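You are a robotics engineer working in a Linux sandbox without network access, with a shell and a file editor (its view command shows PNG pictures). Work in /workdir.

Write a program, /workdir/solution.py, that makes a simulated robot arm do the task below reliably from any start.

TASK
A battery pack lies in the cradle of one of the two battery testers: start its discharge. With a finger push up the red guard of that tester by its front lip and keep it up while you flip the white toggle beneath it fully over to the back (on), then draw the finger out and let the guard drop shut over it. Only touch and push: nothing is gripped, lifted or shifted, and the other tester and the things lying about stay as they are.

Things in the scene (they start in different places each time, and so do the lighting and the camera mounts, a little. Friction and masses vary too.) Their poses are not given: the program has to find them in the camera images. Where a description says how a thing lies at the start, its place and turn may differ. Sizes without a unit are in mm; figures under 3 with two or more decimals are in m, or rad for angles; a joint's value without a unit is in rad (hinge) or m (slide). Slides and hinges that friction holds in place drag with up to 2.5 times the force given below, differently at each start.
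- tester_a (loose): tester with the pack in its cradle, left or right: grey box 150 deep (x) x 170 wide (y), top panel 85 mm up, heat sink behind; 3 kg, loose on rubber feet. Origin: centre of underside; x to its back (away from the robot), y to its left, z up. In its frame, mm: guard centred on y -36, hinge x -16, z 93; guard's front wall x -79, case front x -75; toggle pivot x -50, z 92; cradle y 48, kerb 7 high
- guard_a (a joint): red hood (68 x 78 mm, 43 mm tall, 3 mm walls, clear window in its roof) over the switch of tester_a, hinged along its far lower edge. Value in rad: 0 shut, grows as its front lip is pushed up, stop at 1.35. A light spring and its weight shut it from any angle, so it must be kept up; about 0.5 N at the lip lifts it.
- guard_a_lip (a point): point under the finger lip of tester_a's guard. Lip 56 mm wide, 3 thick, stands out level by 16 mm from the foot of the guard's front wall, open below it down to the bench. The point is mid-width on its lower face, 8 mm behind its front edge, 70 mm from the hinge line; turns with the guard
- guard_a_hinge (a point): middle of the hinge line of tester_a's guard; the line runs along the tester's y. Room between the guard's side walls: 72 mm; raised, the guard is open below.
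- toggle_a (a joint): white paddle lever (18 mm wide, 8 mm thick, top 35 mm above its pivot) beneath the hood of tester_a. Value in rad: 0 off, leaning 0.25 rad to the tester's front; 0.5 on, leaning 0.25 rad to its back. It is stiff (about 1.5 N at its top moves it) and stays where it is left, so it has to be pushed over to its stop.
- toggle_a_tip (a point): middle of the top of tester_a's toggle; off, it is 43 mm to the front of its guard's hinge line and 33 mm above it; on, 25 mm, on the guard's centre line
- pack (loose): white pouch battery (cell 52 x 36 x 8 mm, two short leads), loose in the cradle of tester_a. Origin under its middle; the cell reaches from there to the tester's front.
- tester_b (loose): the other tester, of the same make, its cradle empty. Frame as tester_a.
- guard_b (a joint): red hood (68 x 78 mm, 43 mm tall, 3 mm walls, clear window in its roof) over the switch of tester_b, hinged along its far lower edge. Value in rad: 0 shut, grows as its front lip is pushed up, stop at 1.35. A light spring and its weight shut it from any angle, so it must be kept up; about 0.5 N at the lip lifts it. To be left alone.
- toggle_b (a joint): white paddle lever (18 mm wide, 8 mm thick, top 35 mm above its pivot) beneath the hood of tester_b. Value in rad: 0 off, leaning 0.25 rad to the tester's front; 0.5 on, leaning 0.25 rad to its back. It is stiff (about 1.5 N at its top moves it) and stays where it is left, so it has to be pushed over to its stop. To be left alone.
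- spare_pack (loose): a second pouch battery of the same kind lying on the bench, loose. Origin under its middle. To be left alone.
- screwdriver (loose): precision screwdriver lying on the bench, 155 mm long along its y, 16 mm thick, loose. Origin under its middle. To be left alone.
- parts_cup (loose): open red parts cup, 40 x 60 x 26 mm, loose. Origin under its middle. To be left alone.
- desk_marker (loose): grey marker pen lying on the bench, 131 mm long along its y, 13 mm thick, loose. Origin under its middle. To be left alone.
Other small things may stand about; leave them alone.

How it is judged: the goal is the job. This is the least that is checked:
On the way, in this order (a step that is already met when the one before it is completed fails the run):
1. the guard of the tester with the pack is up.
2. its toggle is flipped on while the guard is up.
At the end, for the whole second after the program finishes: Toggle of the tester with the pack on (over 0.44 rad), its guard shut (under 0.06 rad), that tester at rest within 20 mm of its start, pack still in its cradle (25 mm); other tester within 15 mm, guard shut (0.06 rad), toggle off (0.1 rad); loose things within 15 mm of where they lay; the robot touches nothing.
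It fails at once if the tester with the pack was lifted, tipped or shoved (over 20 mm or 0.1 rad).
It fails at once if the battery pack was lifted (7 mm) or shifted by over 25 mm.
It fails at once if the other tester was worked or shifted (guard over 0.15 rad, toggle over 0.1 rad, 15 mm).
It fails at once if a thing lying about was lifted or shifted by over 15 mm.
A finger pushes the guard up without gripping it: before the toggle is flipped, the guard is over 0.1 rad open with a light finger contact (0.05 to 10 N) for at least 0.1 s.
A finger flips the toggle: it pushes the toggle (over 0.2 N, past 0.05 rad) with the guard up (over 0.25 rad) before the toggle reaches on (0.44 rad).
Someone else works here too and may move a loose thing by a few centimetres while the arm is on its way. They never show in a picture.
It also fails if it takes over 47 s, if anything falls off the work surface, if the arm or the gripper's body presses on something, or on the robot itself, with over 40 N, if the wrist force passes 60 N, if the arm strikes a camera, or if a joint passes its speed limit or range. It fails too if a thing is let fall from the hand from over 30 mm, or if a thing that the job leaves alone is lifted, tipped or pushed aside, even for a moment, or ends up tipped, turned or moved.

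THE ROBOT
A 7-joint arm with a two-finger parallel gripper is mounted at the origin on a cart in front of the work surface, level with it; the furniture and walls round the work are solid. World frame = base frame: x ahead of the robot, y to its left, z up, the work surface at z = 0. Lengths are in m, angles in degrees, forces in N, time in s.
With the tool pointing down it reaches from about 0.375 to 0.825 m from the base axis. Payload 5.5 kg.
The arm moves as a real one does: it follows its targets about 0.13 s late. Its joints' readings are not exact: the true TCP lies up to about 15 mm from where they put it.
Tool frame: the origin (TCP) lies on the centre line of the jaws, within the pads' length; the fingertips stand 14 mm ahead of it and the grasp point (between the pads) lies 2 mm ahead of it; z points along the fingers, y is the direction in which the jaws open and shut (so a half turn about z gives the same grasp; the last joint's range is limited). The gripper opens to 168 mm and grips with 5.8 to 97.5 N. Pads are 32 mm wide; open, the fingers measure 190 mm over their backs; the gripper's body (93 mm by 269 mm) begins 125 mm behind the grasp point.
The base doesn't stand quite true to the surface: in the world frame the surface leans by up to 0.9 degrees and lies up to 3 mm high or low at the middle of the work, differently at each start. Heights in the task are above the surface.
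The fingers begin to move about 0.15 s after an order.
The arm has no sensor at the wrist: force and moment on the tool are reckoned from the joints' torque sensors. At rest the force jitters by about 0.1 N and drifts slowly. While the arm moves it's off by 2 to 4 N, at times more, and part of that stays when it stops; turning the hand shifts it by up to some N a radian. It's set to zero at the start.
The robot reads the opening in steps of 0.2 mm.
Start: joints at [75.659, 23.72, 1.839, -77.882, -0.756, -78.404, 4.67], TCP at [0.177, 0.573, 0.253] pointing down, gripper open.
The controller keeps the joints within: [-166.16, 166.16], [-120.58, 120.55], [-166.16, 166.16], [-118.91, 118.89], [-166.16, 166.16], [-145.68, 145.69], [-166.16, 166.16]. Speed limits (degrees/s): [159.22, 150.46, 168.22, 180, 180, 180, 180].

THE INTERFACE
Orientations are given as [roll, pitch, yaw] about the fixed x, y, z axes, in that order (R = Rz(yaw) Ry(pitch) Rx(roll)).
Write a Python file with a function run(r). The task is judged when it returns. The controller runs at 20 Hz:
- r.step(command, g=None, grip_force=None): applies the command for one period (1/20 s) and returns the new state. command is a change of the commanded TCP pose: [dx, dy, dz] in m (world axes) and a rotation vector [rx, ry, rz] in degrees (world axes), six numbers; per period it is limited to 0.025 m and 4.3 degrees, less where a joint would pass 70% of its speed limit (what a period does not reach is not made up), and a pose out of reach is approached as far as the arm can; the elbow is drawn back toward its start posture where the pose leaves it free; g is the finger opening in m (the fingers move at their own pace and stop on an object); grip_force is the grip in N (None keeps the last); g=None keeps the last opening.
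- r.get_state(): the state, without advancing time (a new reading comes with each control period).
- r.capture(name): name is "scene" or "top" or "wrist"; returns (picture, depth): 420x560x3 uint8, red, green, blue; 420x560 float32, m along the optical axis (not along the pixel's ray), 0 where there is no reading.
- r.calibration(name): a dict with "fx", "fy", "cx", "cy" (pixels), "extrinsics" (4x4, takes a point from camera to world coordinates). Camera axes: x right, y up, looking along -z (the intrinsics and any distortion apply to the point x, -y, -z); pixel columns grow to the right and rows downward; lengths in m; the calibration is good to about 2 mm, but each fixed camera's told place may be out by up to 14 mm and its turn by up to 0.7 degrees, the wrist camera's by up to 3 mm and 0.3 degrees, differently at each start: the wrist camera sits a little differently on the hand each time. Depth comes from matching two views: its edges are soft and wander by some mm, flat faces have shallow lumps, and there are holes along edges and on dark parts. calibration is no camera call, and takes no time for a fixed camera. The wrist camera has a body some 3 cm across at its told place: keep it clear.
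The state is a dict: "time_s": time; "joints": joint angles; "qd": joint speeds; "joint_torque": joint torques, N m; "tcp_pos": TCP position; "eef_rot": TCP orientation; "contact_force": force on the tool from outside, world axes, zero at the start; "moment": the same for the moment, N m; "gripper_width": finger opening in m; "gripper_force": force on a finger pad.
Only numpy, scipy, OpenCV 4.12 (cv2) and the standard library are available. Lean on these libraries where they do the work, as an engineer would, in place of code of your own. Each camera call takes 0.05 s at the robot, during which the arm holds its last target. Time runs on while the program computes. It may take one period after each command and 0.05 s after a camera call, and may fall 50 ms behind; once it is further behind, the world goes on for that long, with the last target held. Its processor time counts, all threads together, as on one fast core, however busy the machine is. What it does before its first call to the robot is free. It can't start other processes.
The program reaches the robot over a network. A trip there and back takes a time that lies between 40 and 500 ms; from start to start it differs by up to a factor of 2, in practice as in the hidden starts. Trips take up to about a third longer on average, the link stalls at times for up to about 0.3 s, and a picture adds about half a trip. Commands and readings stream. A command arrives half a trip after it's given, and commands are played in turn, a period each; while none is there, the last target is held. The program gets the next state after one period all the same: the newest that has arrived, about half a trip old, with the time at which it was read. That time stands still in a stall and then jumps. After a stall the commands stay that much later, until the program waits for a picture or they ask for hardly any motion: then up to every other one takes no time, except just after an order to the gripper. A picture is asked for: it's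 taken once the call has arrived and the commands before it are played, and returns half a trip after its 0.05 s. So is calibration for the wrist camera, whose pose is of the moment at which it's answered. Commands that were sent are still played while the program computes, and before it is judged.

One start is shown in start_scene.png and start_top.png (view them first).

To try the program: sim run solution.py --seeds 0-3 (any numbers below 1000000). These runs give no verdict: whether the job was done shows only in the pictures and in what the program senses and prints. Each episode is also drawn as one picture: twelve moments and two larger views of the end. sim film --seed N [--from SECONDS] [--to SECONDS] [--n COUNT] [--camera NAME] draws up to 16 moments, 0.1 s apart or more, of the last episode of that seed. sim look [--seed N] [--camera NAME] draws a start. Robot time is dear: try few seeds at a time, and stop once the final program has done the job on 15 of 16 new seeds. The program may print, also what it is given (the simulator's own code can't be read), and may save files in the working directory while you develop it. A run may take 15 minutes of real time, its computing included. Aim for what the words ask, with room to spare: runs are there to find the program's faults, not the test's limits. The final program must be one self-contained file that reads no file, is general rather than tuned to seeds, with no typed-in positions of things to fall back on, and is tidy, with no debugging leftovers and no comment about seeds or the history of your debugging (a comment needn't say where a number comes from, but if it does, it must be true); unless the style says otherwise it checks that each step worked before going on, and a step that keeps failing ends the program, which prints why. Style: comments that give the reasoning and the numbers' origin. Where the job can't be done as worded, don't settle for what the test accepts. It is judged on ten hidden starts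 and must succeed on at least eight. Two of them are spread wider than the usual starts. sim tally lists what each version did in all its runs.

View /workdir/start_scene.png

View /workdir/start_top.png

```bash
cd /workdir; ls -la; sim --help; sim run --help; sim look --help; sim film --help; nproc; python3 -c "import matplotlib; print(matplotlib.__version__)"
```

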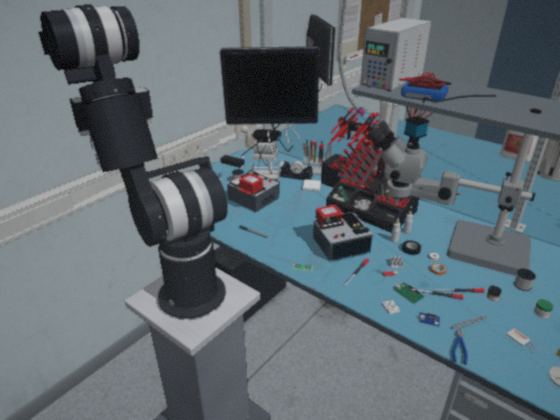

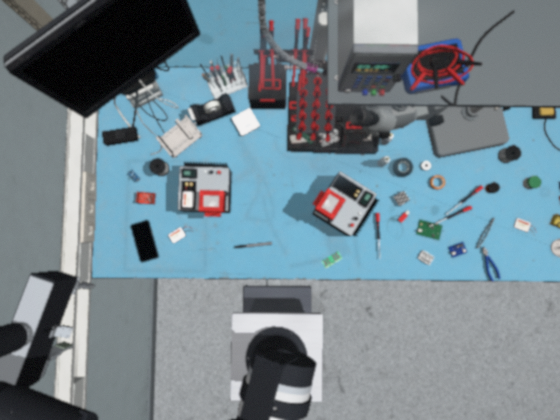

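```text
total 692
drwxr-xr-x  3 agent agent   4096 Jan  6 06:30 .
drwxr-xr-x 23 root  root    4096 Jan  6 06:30 ..
drwxr-xr-x  2 agent agent   4096 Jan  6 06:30 pics
-rw-r--r--  1 agent agent 364949 Jan  1  1970 start_scene.png
-rw-r--r--  1 agent agent 325983 Jan  1  1970 start_top.png
usage: sim [-h] {run,look,film,tally} ...

positional arguments:
  {run,look,film,tally}

options:
  -h, --help            show this help message and exit
usage: sim run [-h] [--seeds SEEDS] [--film] program

positional arguments:
  program

options:
  -h, --help     show this help message and exit
  --seeds SEEDS
  --film
usage: sim look [-h] [--seed SEED] [--camera CAMERA]

options:
  -h, --help       show this help message and exit
  --seed SEED
  --camera CAMERA
usage: sim film [-h] [--seed SEED] [--from START] [--to STOP] [--n N]
                [--camera CAMERA]

options:
  -h, --help       show this help message and exit
  --seed SEED
  --from START
  --to STOP
  --n N
  --camera CAMERA
4
Traceback (most recent call last):
  File "<string>", line 1, in <module>
    import matplotlib; print(matplotlib.__version__)
    ^^^^^^^^^^^^^^^^^
ModuleNotFoundError: No module named 'matplotlib'
```

```bash
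cd /workdir; for s in 0 1 2 3 4 5; do sim look --seed $s --camera top; done; sim look --seed 0 --camera wrist; sim look --seed 0; ls pics; python3 -c "import cv2,scipy;print(cv2.__version__,scipy.__version__)"
```

```text
picture: /workdir/pics/look_1.png
picture: /workdir/pics/look_2.png
picture: /workdir/pics/look_3.png
picture: /workdir/pics/look_4.png
picture: /workdir/pics/look_5.png
picture: /workdir/pics/look_6.png
picture: /workdir/pics/look_7.png
picture: /workdir/pics/look_8.png
look_1.png
look_2.png
look_3.png
look_4.png
look_5.png
look_6.png
look_7.png
look_8.png
4.12.0 1.16.1
```

```bash
cd /workdir; python3 -c "
import cv2,numpy as np
I=[cv2.imread(f'pics/look_{i}.png') for i in range(1,9)]
print([i.shape for i in I])
I=[cv2.resize(i,(560,420)) for i in I]
cv2.imwrite('m.png',np.vstack([np.hstack(I[0:3]),np.hstack(I[3:6]),np.hstack(I[6:8]+[I[0]*0])]))"
```

View /workdir/m.png

```text
[(420, 560, 3), (420, 560, 3), (420, 560, 3), (420, 560, 3), (420, 560, 3), (420, 560, 3), (420, 560, 3), (420, 560, 3)]
```

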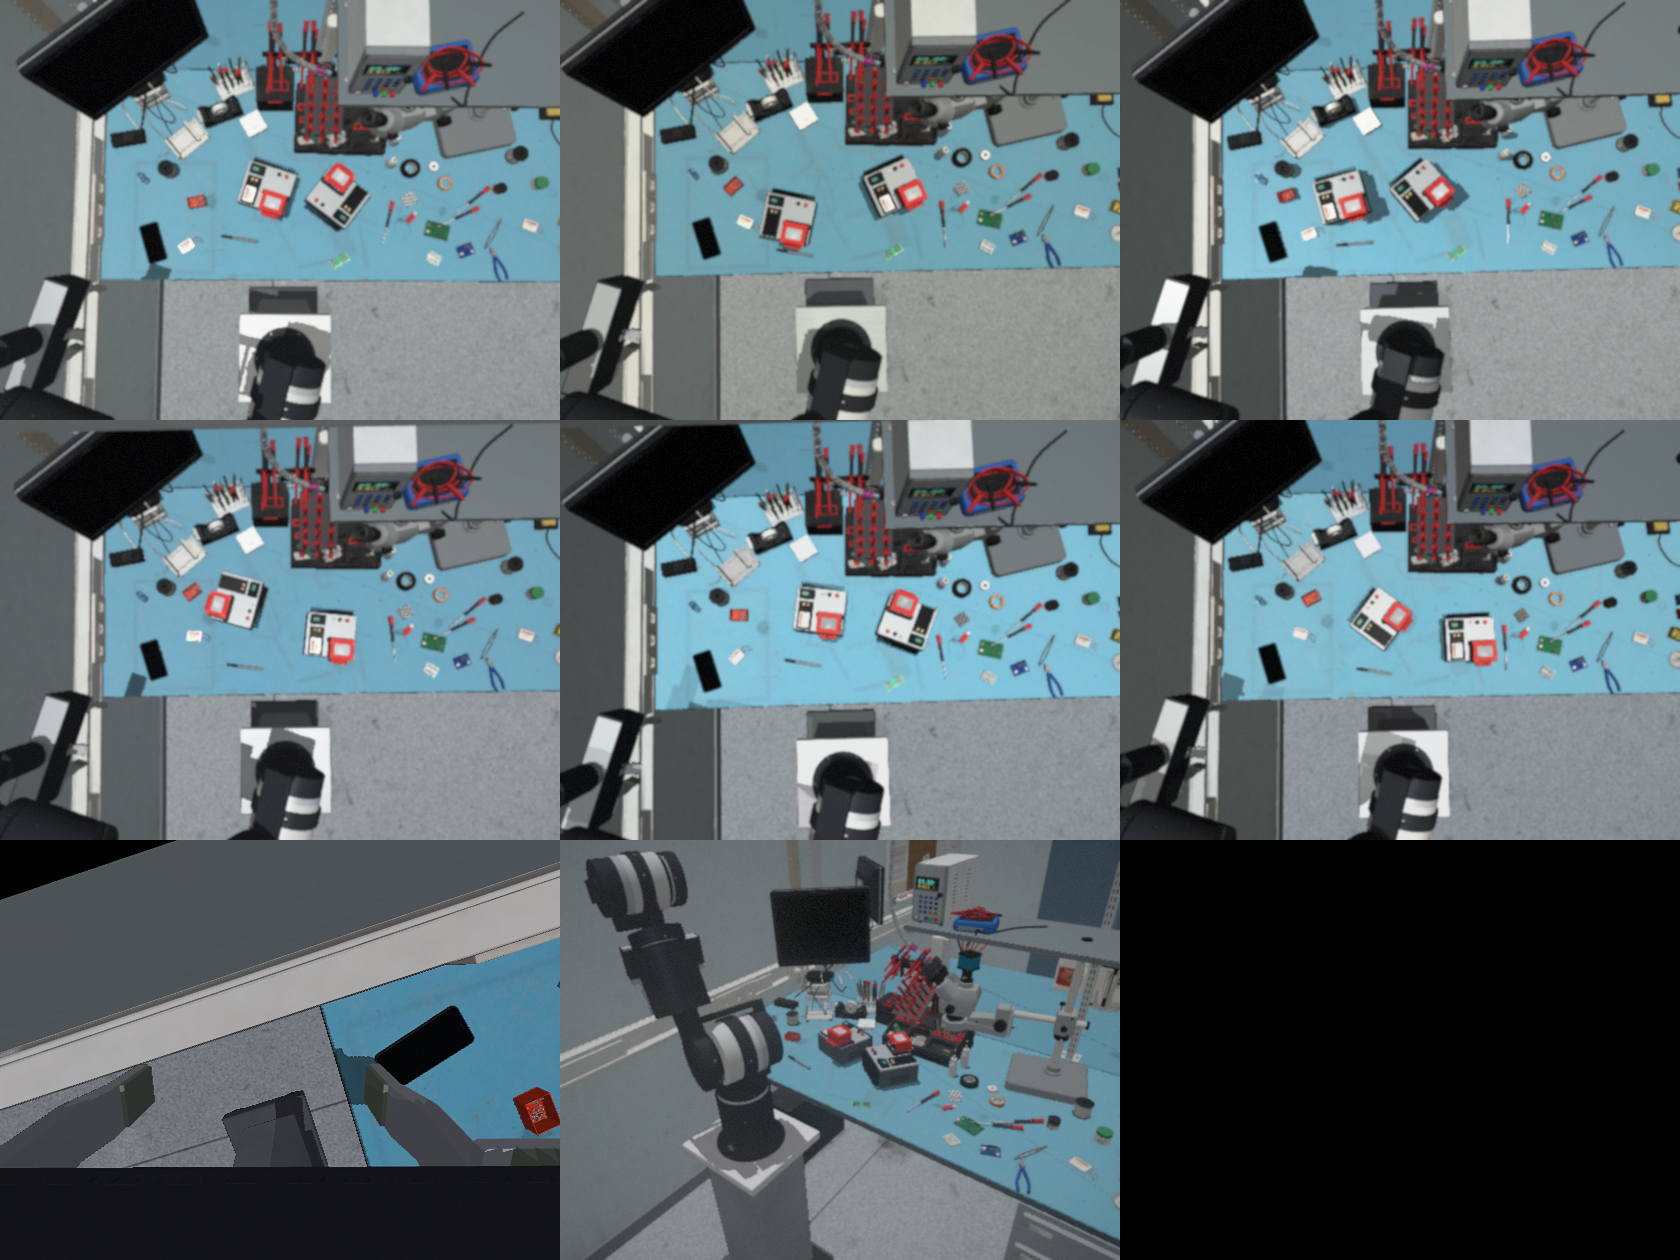

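```bash
cd /workdir; mkdir -p dev; cat > dev/probe1.py <<'E'
import numpy as np, pickle
from scipy.spatial.transform import Rotation as Ro
def run(r):
    log=[];caps=[]
    def cap(tag,names):
        for n in names:
            im,d=r.capture(n); c=r.calibration(n); caps.append((tag,n,im,d,c,r.get_state()))
    s=r.get_state(); print(s)
    P=np.array(s['tcp_pos']);R=Ro.from_euler('xyz',s['eef_rot'],degrees=True)
    cap('start',['top','scene','wrist'])
    def go(p,Rn,n,g=None):
        nonlocal P,R
        p=np.array(p,float);rv=(Rn*R.inv()).as_rotvec(degrees=True);dp=p-P
        u=np.linspace(0,1,n+1);u=np.diff(u*u*(3-2*u))
        for k in u: log.append(r.step(list(dp*k)+list(rv*k),g=g))
        for k in range(12): log.append(r.step([0]*6,g=g))
        P=p;R=Rn; print(log[-1]['time_s'],np.round(log[-1]['tcp_pos'],4),np.round(log[-1]['eef_rot'],1),np.round(log[-1]['joints'],1))
    R0=R
    go([0.42,0.35,0.33],Ro.from_euler('z',-35,degrees=True)*R0,30)
    R1=Ro.from_euler('z',-71,degrees=True)*R0
    go([0.5,0.0,0.30],R1,30)
    cap('open',['top','scene','wrist'])
    go([0.5,0.0,0.30],R1,25,g=0.0)
    cap('closed',['top','scene','wrist'])
    go([0.55,0.0,0.28],Ro.from_euler('y',-20,degrees=True)*R1,25)
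    cap('tilt',['top','scene','wrist'])
    go([0.5,0.0,0.30],Ro.from_euler('z',60,degrees=True)*R1,30)
    cap('yaw',['top','scene','wrist'])
    go([0.5,-0.1,0.30],Ro.from_euler('x',-25,degrees=True)*R1,30)
    cap('roll',['top','scene','wrist'])
    pickle.dump((log,caps),open('/workdir/dev/p1.pkl','wb'))
E
sim run dev/probe1.py --seeds 0; ls dev pics
```

```text
seed 0: ran (17.7 s, 0.17 s of it while the program computed)
  peaks (forces smoothed over 0.04 s; joint_speed as a share of its limit): {'wrist_N': 2.15, 'joint_speed': 0.42}
  printed:
    {'time_s': 0.0, 'joints': array([ 75.65776605,  23.75207019,   1.84477816, -77.90765406,
            -0.7519321 , -78.40682426,   4.67211072]), 'qd': array([-0.03561632, -0.01893961, -0.03365688,  0.0017642 ,  0.02454511,
            0.07119226,  0.0030441 ]), 'joint_torque': array([-4.70919927e-02, -8.98144442e+01, -3.85534490e+00,  2.89797895e+01,
           -2.19395535e+00, -3.88284266e-02,  5.71956752e-03]), 'tcp_pos': array([0.17704998, 0.5730152 , 0.25201104]), 'eef_rot': array([-1.79997985e+02,  5.49536237e-02,  7.28260936e+01]), 'contact_force': array([0., 0., 0.]), 'moment': array([-0.00444422, -0.00287469, -0.00668481]), 'gripper_force': 0.0, 'gripper_width': 0.167642}
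    2.7667 [0.42   0.3518 0.3297] [-1.80e+02  1.00e-01  3.79e+01] [ 50.3  18.5  -8.2 -75.3   2.7 -86.4   4.4]
    4.8583 [0.5014 0.0015 0.3004] [-180.    -0.     1.9] [ 18.3  15.5 -16.9 -84.2   4.5 -80.9  -0.7]
    7.4 [5.001e-01 2.000e-04 3.005e-01] [180.   -0.    1.8] [ 13.1  13.5 -10.1 -86.    2.4 -80.8   1. ]
    9.9417 [5.503e-01 3.000e-04 2.809e-01] [179.3 -20.    1.9] [  16.6    3.   -10.7 -104.6   -1.9  -52.6    5. ]
    12.7417 [5.002e-01 1.000e-04 3.006e-01] [180.   -0.   61.8] [  7.2  11.6  -2.8 -87.7   0.6 -80.6 -57.4]
    15.525 [ 0.5001 -0.0996  0.3004] [155.    0.8   1.7] [ 21.8  15.3 -10.3 -92.9 -22.2 -78.3  15.7]
seed 0 drawn, picture: /workdir/pics/film_1_0.png
1 run
dev:
p1.pkl
probe1.py

pics:
film_1_0.png
look_1.png
look_2.png
look_3.png
look_4.png
look_5.png
look_6.png
look_7.png
look_8.png
```

```bash
cd /workdir; cat > dev/v1.py <<'E'
import pickle,cv2,numpy as np
from scipy.spatial.transform import Rotation as Ro
np.set_printoptions(precision=4,suppress=True,linewidth=150)
log,caps=pickle.load(open('dev/p1.pkl','rb'))
rows=[]
for tag,n,im,d,c,s in caps:
    if tag=='start': print(n,c)
    if n=='wrist':
        T=np.eye(4);T[:3,:3]=Ro.from_euler('xyz',s['eef_rot'],degrees=True).as_matrix();T[:3,3]=s['tcp_pos']
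        print(tag,s['time_s'],s['gripper_width'],s['contact_force']);print(np.linalg.inv(T)@c['extrinsics'])
I=[c[2][:,:,::-1] for c in caps]
cv2.imwrite('m.png',np.vstack([np.hstack(I[i:i+3]) for i in range(3,18,3)]))
E
python3 dev/v1.py
```

View /workdir/m.png

View /workdir/pics/film_1_0.png

```text
top {'fx': 394.56105444073256, 'fy': 394.56105444073256, 'cx': 280.13442162675483, 'cy': 213.02281283661685, 'extrinsics': array([[-0.003 ,  0.9977, -0.0676,  0.4183],
       [-1.    , -0.0035, -0.0072,  0.0093],
       [-0.0074,  0.0676,  0.9977,  1.4171],
       [ 0.    ,  0.    ,  0.    ,  1.    ]])}
scene {'fx': 448.1041695019947, 'fy': 448.1041695019947, 'cx': 282.3146671598439, 'cy': 208.61583663182165, 'extrinsics': array([[ 0.593 ,  0.435 , -0.6776, -0.6783],
       [-0.8041,  0.2766, -0.5262, -0.9141],
       [-0.0415,  0.8569,  0.5139,  0.9815],
       [ 0.    ,  0.    ,  0.    ,  1.    ]])}
wrist {'fx': 315.71867852396855, 'fy': 315.71867852396855, 'cx': 282.3389312155772, 'cy': 207.5318344014053, 'extrinsics': array([[ 0.9552,  0.2875,  0.0707,  0.2201],
       [-0.2961,  0.9277,  0.2274,  0.6478],
       [-0.0002, -0.2381,  0.9712,  0.4771],
       [ 0.    ,  0.    ,  0.    ,  1.    ]])}
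start 0.6583 0.167642 [-0.1024 -0.2281 -0.3791]
[[-0.0009  0.9713  0.2379  0.084 ]
 [ 1.      0.0008  0.0004  0.019 ]
 [ 0.0001  0.2379 -0.9713 -0.2247]
 [ 0.      0.      0.      1.    ]]
open 5.55 0.167642 [ 4.1238 -5.5941 -0.3068]
[[-0.0009  0.9713  0.2379  0.084 ]
 [ 1.      0.0008  0.0003  0.019 ]
 [ 0.0001  0.2379 -0.9713 -0.2247]
 [ 0.      0.      0.      1.    ]]
closed 8.0833 0.000436 [ 5.2516 -4.3512 -1.2428]
[[-0.0009  0.9713  0.2379  0.084 ]
 [ 1.      0.0009  0.0004  0.019 ]
 [ 0.0002  0.2379 -0.9713 -0.2247]
 [ 0.      0.      0.      1.    ]]
tilt 10.6667 0.000436 [ 4.6174 -5.9688  2.4658]
[[-0.0009  0.9713  0.2378  0.084 ]
 [ 1.      0.0008  0.0004  0.019 ]
 [ 0.0002  0.2378 -0.9713 -0.2248]
 [ 0.      0.      0.      1.    ]]
yaw 13.425 0.000436 [ 1.2648  0.5296 -0.1571]
[[-0.0009  0.9713  0.2378  0.084 ]
 [ 1.      0.0008  0.0004  0.019 ]
 [ 0.0001  0.2378 -0.9713 -0.2248]
 [ 0.      0.      0.      1.    ]]
roll 16.1833 0.000436 [ 4.352  -5.8163 -0.9217]
[[-0.0009  0.9713  0.2379  0.084 ]
 [ 1.      0.0008  0.0004  0.019 ]
 [ 0.0002  0.2379 -0.9713 -0.2247]
 [ 0.      0.      0.      1.    ]]
```

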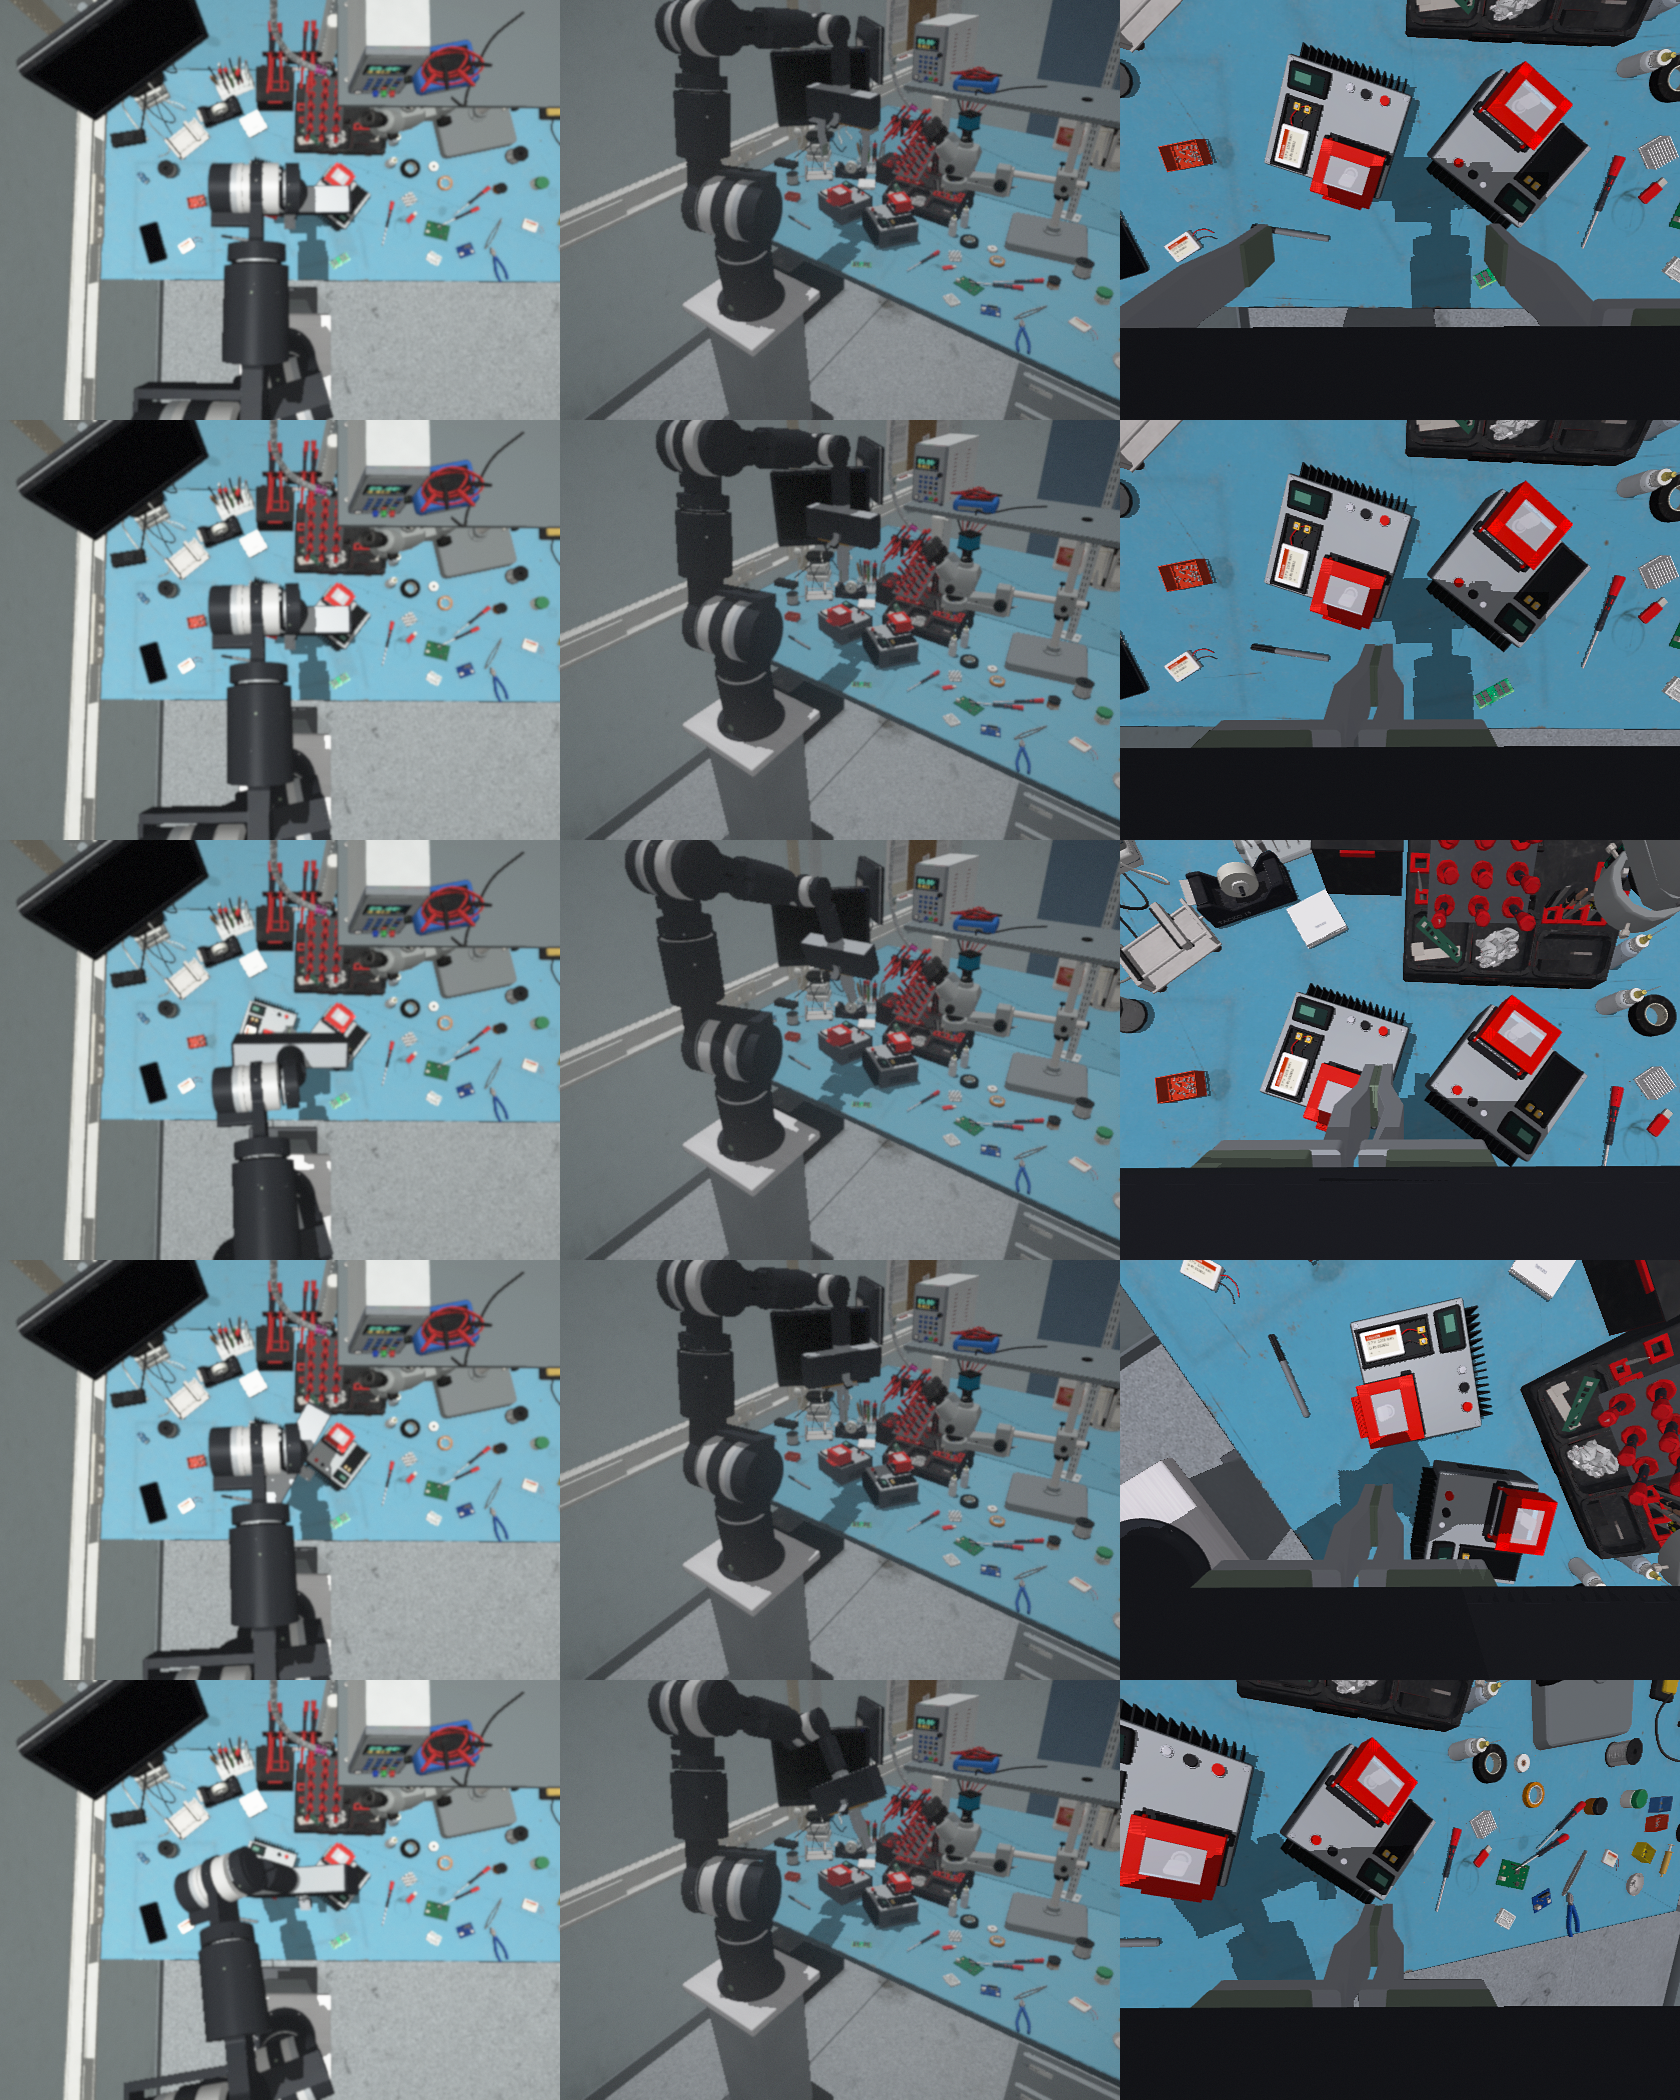

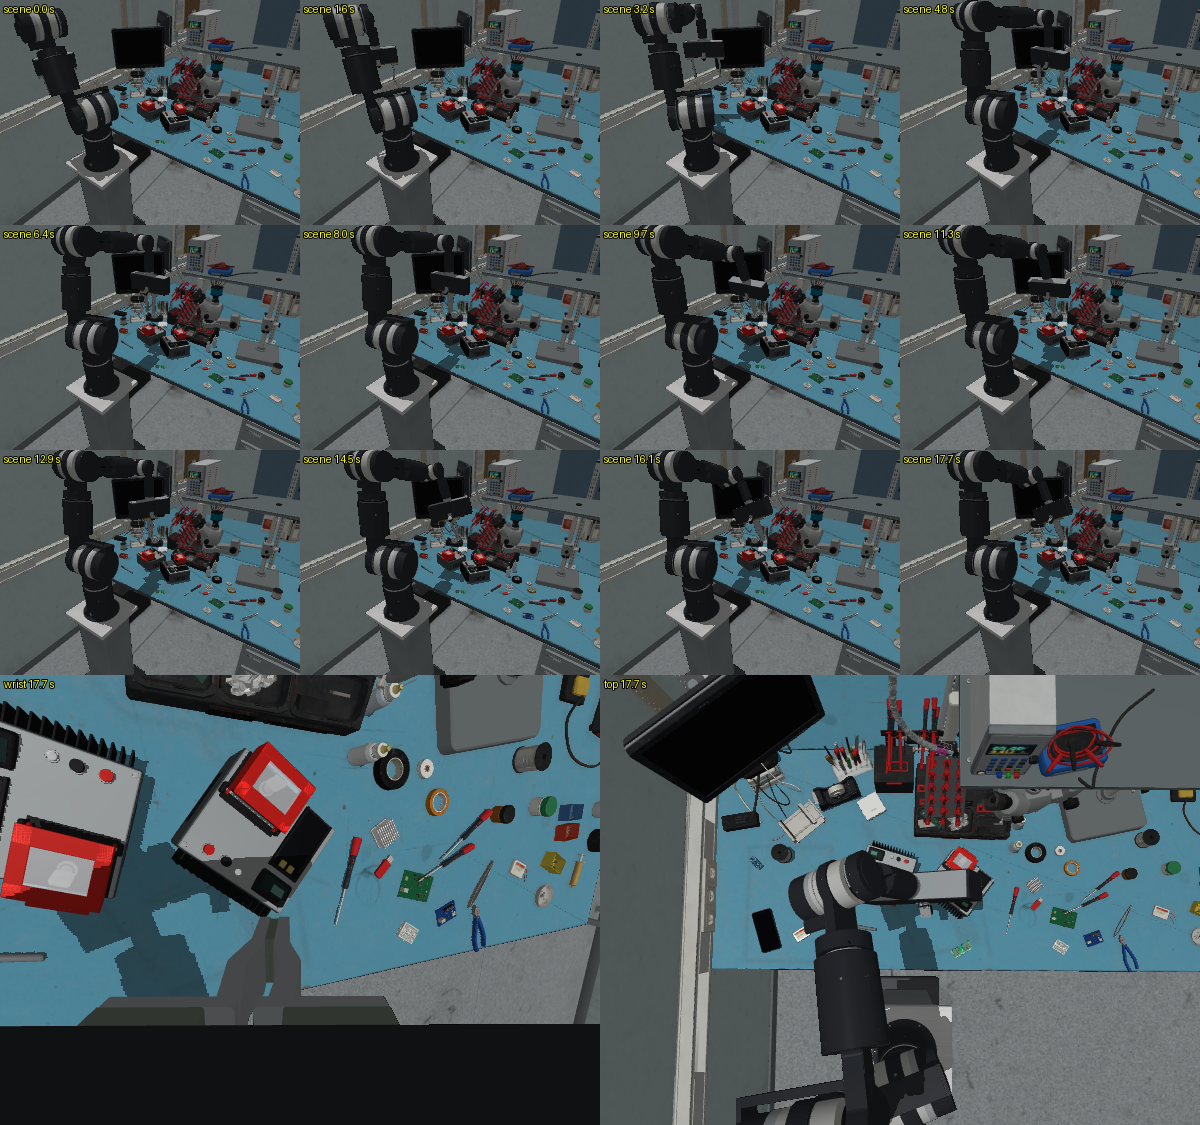

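```bash
cd /workdir; cat > dev/c.py <<'E'
import pickle,cv2,numpy as np
from scipy.spatial.transform import Rotation as Ro
np.set_printoptions(precision=4,suppress=True,linewidth=170)
def cloud(d,c):
    v,u=np.indices(d.shape)
    p=np.dstack([(u-c['cx'])/c['fx']*d,-(v-c['cy'])/c['fy']*d,-d])
    E=np.array(c['extrinsics']);return p@E[:3,:3].T+E[:3,3]
def pose(s):
    T=np.eye(4);T[:3,:3]=Ro.from_euler('xyz',s['eef_rot'],degrees=True).as_matrix();T[:3,3]=s['tcp_pos'];return T
def fk(q,L):
    T=np.eye(4);q=np.radians(q)
    for ax,sg,a,l in zip('zyzyzyz',[1,1,1,-1,1,1,1],q,[0,L[0],0,L[1],0,L[2],0]):
        A=np.eye(4);A[2,3]=l;A[:3,:3]=Ro.from_euler(ax,sg*a).as_matrix();T=T@A
    return T
E
cat > dev/v2.py <<'E'
from c import *
from scipy.optimize import least_squares
log,caps=pickle.load(open('dev/p1.pkl','rb'))
S=log[::6]
def chain(q,x,sg):
    T=np.eye(4);q=np.radians(q)
    for ax,s,a,l in zip('zyzyzyz',sg,q,[(0,0,0),(0,0,x[0]),(0,0,0),(x[4],x[6],x[1]),(0,0,0),(x[5],x[7],x[2]),(0,0,0)]):
        A=np.eye(4);A[:3,3]=l;A[:3,:3]=Ro.from_euler(ax,s*a).as_matrix();T=T@A
    return T[:3,3]+T[:3,2]*x[3],T[:3,:3]
for sg in ([1,1,1,-1,1,-1,1],):
    o=least_squares(lambda x:np.concatenate([chain(s['joints'],x,sg)[0]-s['tcp_pos'] for s in S]),[.36,.42,.4,.4,0,0,0,0]);print(o.x,np.abs(o.fun).max())
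    for s in S[::12]: print(Ro.from_matrix(chain(s['joints'],o.x,sg)[1].T@pose(s)[:3,:3]).as_euler('xyz',degrees=True))
out=[]
for tag,n,im,d,c,s in caps:
    if (tag,n) in [('start','top'),('closed','wrist')]:
        P=cloud(d,c);h=cv2.applyColorMap(np.clip((P[...,2]+.02)/.2*255,0,255).astype('uint8'),cv2.COLORMAP_TURBO);h[d==0]=0
        a=np.hstack([im[:,:,::-1],h]);out.append(cv2.resize(a,None,fx=1.7,fy=1.7))
    if n=='wrist' and tag in('closed','open'):
        T=np.linalg.inv(pose(s));Q=(cloud(d,c)@T[:3,:3].T+T[:3,3])[(d>0)&(d<.3)]*1000
        print(tag,len(Q))
        for z in range(-130,25,8):
            m=(Q[:,2]>=z)&(Q[:,2]<z+8)
            if m.sum()>3: print(z,m.sum(),'x',np.percentile(Q[m,0],[5,50,95]).round(1),'y',np.percentile(Q[m,1],[1,50,99]).round(1))
cv2.imwrite('m.png',np.vstack(out))
E
python3 dev/v2.py
```

View /workdir/m.png

```text
[ 0.2919  0.512   0.4079  0.4461 -0.023  -0.0174  0.0111 -0.0569] 0.01632315085562286
[  0.   0. 180.]
[  0.   0. 180.]
[  0.   0. 180.]
[ -0.   0. 180.]
open 58527
-130 1489 x [17.1 24.1 25.5] y [-74.8  94.5 115. ]
-122 491 x [ 9.4 13.2 23.3] y [-90.8  86.1 119.9]
-114 890 x [ 5.2 12.4 14.9] y [-96.2 -86.5 121.4]
-106 1023 x [ 1.1 10.8 13.9] y [-100.9  -87.8  117.4]
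-98 997 x [-4.   8.4 13.4] y [-101.4  -89.   115. ]
-90 1117 x [-8.6  5.4 13.3] y [-106.2  -89.7  111.3]
-82 1038 x [-12.4   4.2  13.4] y [-101.   -90.6  104.2]
-74 1141 x [-14.8   1.4  13.2] y [-104.3  -91.2  104. ]
-66 1305 x [-15.3   1.8  13.4] y [-102.   -89.8  104.1]
-58 1149 x [-15.9   0.9  13.3] y [-105.4  -87.8  103.4]
-50 868 x [-16.7   0.6  13.1] y [-109.9  -86.7  102.5]
-42 656 x [-16.5   1.3  12.8] y [-105.3  -86.1  107.1]
-34 924 x [-15.9  -0.1  12.9] y [-121.2  -83.7   96.8]
-26 517 x [-18.4   1.5  13. ] y [-111.9  -83.3   97.9]
-18 423 x [-14.8   2.4  12.5] y [-102.   -82.9   97.8]
-10 416 x [-15.5   3.8  12.7] y [-110.1  -82.9  100.8]
-2 326 x [-15.8   4.3  13.3] y [-107.7  -83.    98. ]
6 115 x [-34.3   2.4  12.7] y [-147.8  -83.7   99.5]
14 56 x [-32.3   2.4  10.7] y [-110.1  -86.4  161.9]
22 32 x [-87.7 -18.9   6.4] y [-209.9  -40.8  105.9]
closed 54629
-130 3187 x [19.8 24.7 25.6] y [-47.    5.1  58. ]
-122 396 x [10.3 21.1 23.8] y [-83.4  -2.5  96.7]
-114 176 x [ 5.7 16.1 20.1] y [-79.6  -3.6 105.4]
-106 257 x [ 3.4 13.1 15.5] y [-86.1  -4.6  56.3]
-98 473 x [ 3.8 13.1 13.9] y [-62.5  -5.6  51.8]
-90 407 x [-0.1 13.1 13.9] y [-69.   -5.9  50.7]
-82 339 x [-3.7 12.8 13.6] y [-20.   -6.7  18.8]
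-74 368 x [-10.5  12.3  13.4] y [-23.   -7.3  18.8]
-66 492 x [-9.1 10.8 13.6] y [-19.4  -6.3  19.3]
-58 434 x [-10.7  10.2  13.7] y [-18.3  -4.3  18.5]
-50 327 x [-11.4  10.4  13.6] y [-24.6  -3.1  18.1]
-42 321 x [-13.3   7.6  13.9] y [-23.1  -2.   18.7]
-34 382 x [-14.6   6.4  13.5] y [-24.2  -0.1  16.4]
-26 126 x [-23.4  12.8  13.4] y [-108.5   -0.    15.4]
-18 119 x [-27.8  12.6  13.8] y [-71.8  -1.1  15. ]
-10 110 x [-31.7  12.4  13.6] y [-87.8  -0.4  11.2]
-2 76 x [-46.7  12.3  13.2] y [-72.6  -1.5  90.5]
6 34 x [-18.6  10.7  12. ] y [-43.3  -0.1  17.1]
14 12 x [-59.3   4.7  10.4] y [-15.7   4.8 197.6]
22 7 x [-55.5  -4.3   8.4] y [-147.8  -10.2   10.3]
```

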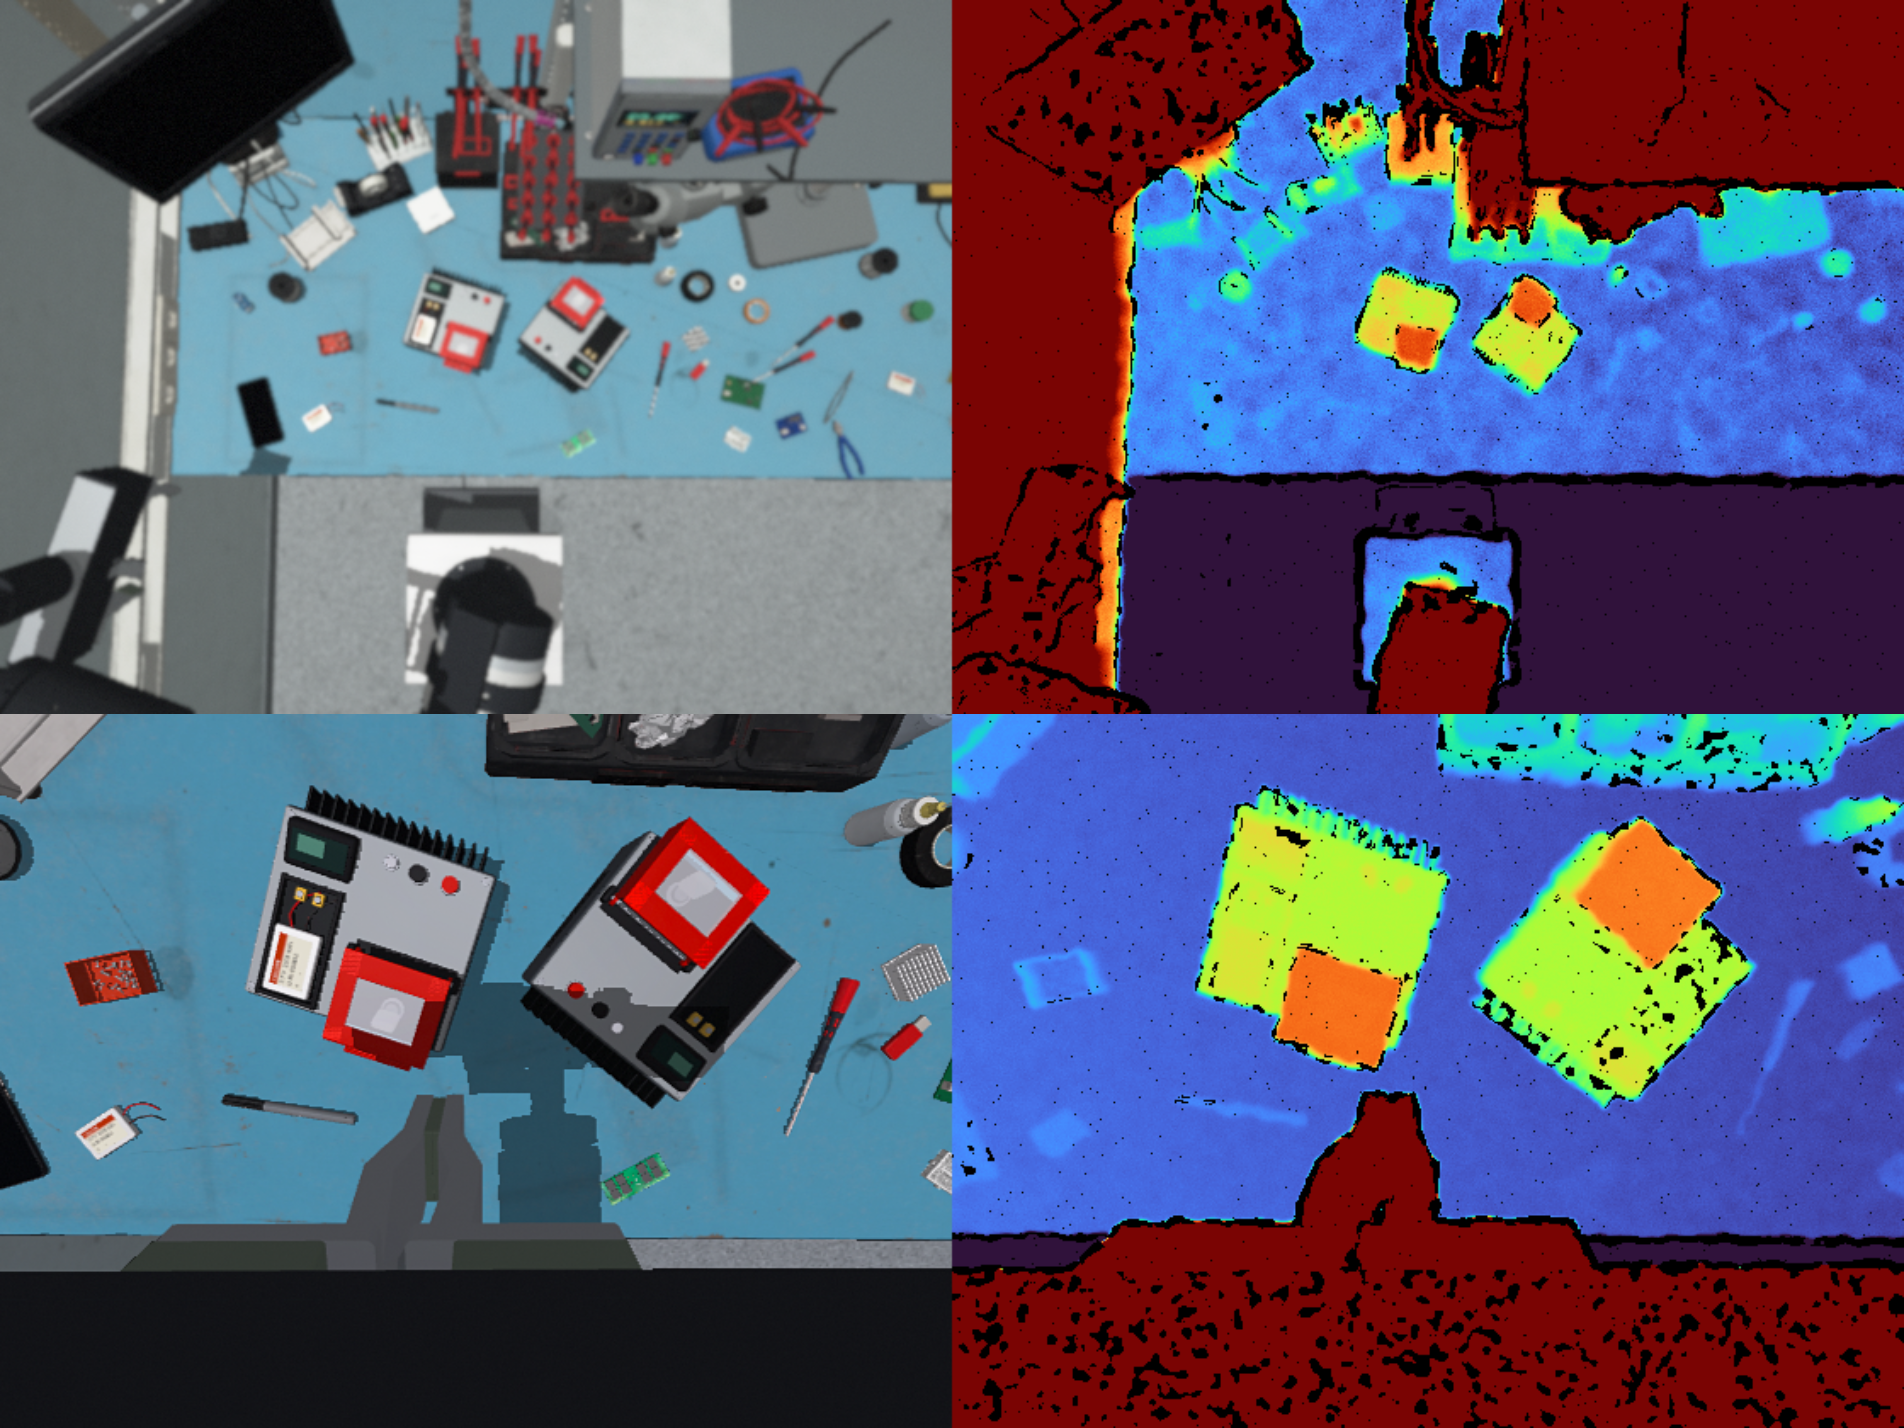

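```bash
cd /workdir; cat > dev/v3.py <<'E'
from c import *
log,caps=pickle.load(open('dev/p1.pkl','rb'))
def rots(q):
    R=np.eye(3);o=[R]
    for ax,s,a in zip('zyzyzyz',[1,1,1,-1,1,-1,1],np.radians(q)):
        R=R@Ro.from_euler(ax,s*a).as_matrix();o.append(R)
    return o
cols=[(0,2),(1,0),(2,0),(2,1),(2,2),(3,0),(3,1),(4,0),(4,2),(5,0),(5,1),(6,0),(6,2)]
A=np.vstack([np.array([rots(s['joints'])[i][:,j] for i,j in cols]).T for s in log]);b=np.concatenate([s['tcp_pos'] for s in log])
x=np.linalg.lstsq(A,b,rcond=1e-5)[0];print(list(zip(cols,x.round(4))),np.abs(A@x-b).max())
for s in log[80:200:4]: print(s['time_s'],s['tcp_pos'],s['contact_force'].round(1),s['gripper_width'])
tag,n,im,d,c,s=[k for k in caps if k[:2]==('closed','wrist')][0]
cv2.imwrite('m.png',np.hstack([cv2.resize(im[190:340,190:310,::-1],None,fx=6,fy=6,interpolation=cv2.INTER_NEAREST),cv2.resize(im[70:220,140:300,::-1],None,fx=6,fy=6,interpolation=cv2.INTER_NEAREST)]))
E
python3 dev/v3.py
```

View /workdir/m.png

```text
[((0, 2), np.float64(0.335)), ((1, 0), np.float64(-0.0)), ((2, 0), np.float64(0.0)), ((2, 1), np.float64(0.0998)), ((2, 2), np.float64(0.472)), ((3, 0), np.float64(0.0)), ((3, 1), np.float64(-0.0827)), ((4, 0), np.float64(0.0)), ((4, 2), np.float64(0.4137)), ((5, 0), np.float64(0.0)), ((5, 1), np.float64(-0.0598)), ((6, 0), np.float64(0.0)), ((6, 2), np.float64(0.4304))] 1.3322676295501878e-15
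4.7083 [0.4999 0.0019 0.2999] [ 4.3 -4.6  0. ] 0.167642
5.6 [0.5002 0.0002 0.3007] [ 3.9 -5.7 -0.6] 0.167642
5.7917 [0.5001 0.0001 0.3004] [ 4.3 -5.5 -0.4] 0.167642
5.9917 [0.5001 0.0006 0.3003] [ 4.6 -5.  -0.8] 0.133198
6.2 [0.5001 0.0002 0.3006] [ 4.8 -4.9 -1. ] 0.087854
6.4 [0.5001 0.0002 0.3005] [ 4.8 -5.  -1.2] 0.044036000000000006
6.575 [0.5001 0.0003 0.3005] [ 4.8 -4.9 -1. ] 0.006540000000000001
6.7917 [0.5001 0.0003 0.3005] [ 4.8 -4.7 -1. ] 0.000436
7.0 [0.5001 0.0003 0.3005] [ 4.6 -4.4 -1. ] 0.000436
7.1917 [0.5001 0.0003 0.3005] [ 4.7 -4.6 -0.8] 0.000436
7.4 [0.5001 0.0002 0.3005] [ 4.7 -4.7 -0.9] 0.000436
8.2917 [0.5004 0.0002 0.3004] [ 4.9 -4.3 -0.6] 0.000436
8.4917 [ 0.5041 -0.0002  0.2984] [ 5.3 -4.6 -0.2] 0.000436
8.6833 [ 0.51   -0.0009  0.2961] [ 3.3 -5.3 -0.6] 0.000436
8.8917 [0.5206 0.0008 0.2926] [ 4.3 -4.5  0.3] 0.000436
9.075 [0.5303 0.0007 0.2885] [ 3.8 -6.1  1. ] 0.000436
9.2833 [0.5411 0.001  0.2844] [ 4.5 -5.2  2.6] 0.000436
9.45 [0.547  0.0011 0.282 ] [ 3.7 -5.2  1.1] 0.000436
9.6833 [0.5502 0.0005 0.2811] [ 4.1 -6.4  1.7] 0.000436
9.8833 [0.5505 0.0003 0.2811] [ 4.2 -6.6  1.9] 0.000436
10.8 [0.5501 0.0002 0.2804] [ 4.4 -5.8  2.4] 0.000436
11.0083 [ 0.5485 -0.0004  0.2805] [ 4.6 -4.9  0.3] 0.000436
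11.2167 [ 0.5436 -0.0007  0.2841] [ 3.6 -4.3  0. ] 0.000436
11.4167 [ 0.5358 -0.0014  0.2871] [ 4.5 -3.7  0.5] 0.000436
11.6167 [ 0.5264 -0.0018  0.2908] [ 3.2 -2.1  1. ] 0.000436
11.8 [ 0.5177 -0.0002  0.294 ] [ 4.1 -0.3 -0.3] 0.000436
12.0167 [0.5086 0.0002 0.2974] [ 1.5 -2.1 -1. ] 0.000436
12.2167 [0.503  0.0006 0.2995] [ 0.7  0.2 -0.7] 0.000436
12.4 [0.5006 0.0006 0.3004] [-0.1  0.7  0.1] 0.000436
12.6083 [0.5002 0.0001 0.3006] [ 1.1  0.5 -0.2] 0.000436
```

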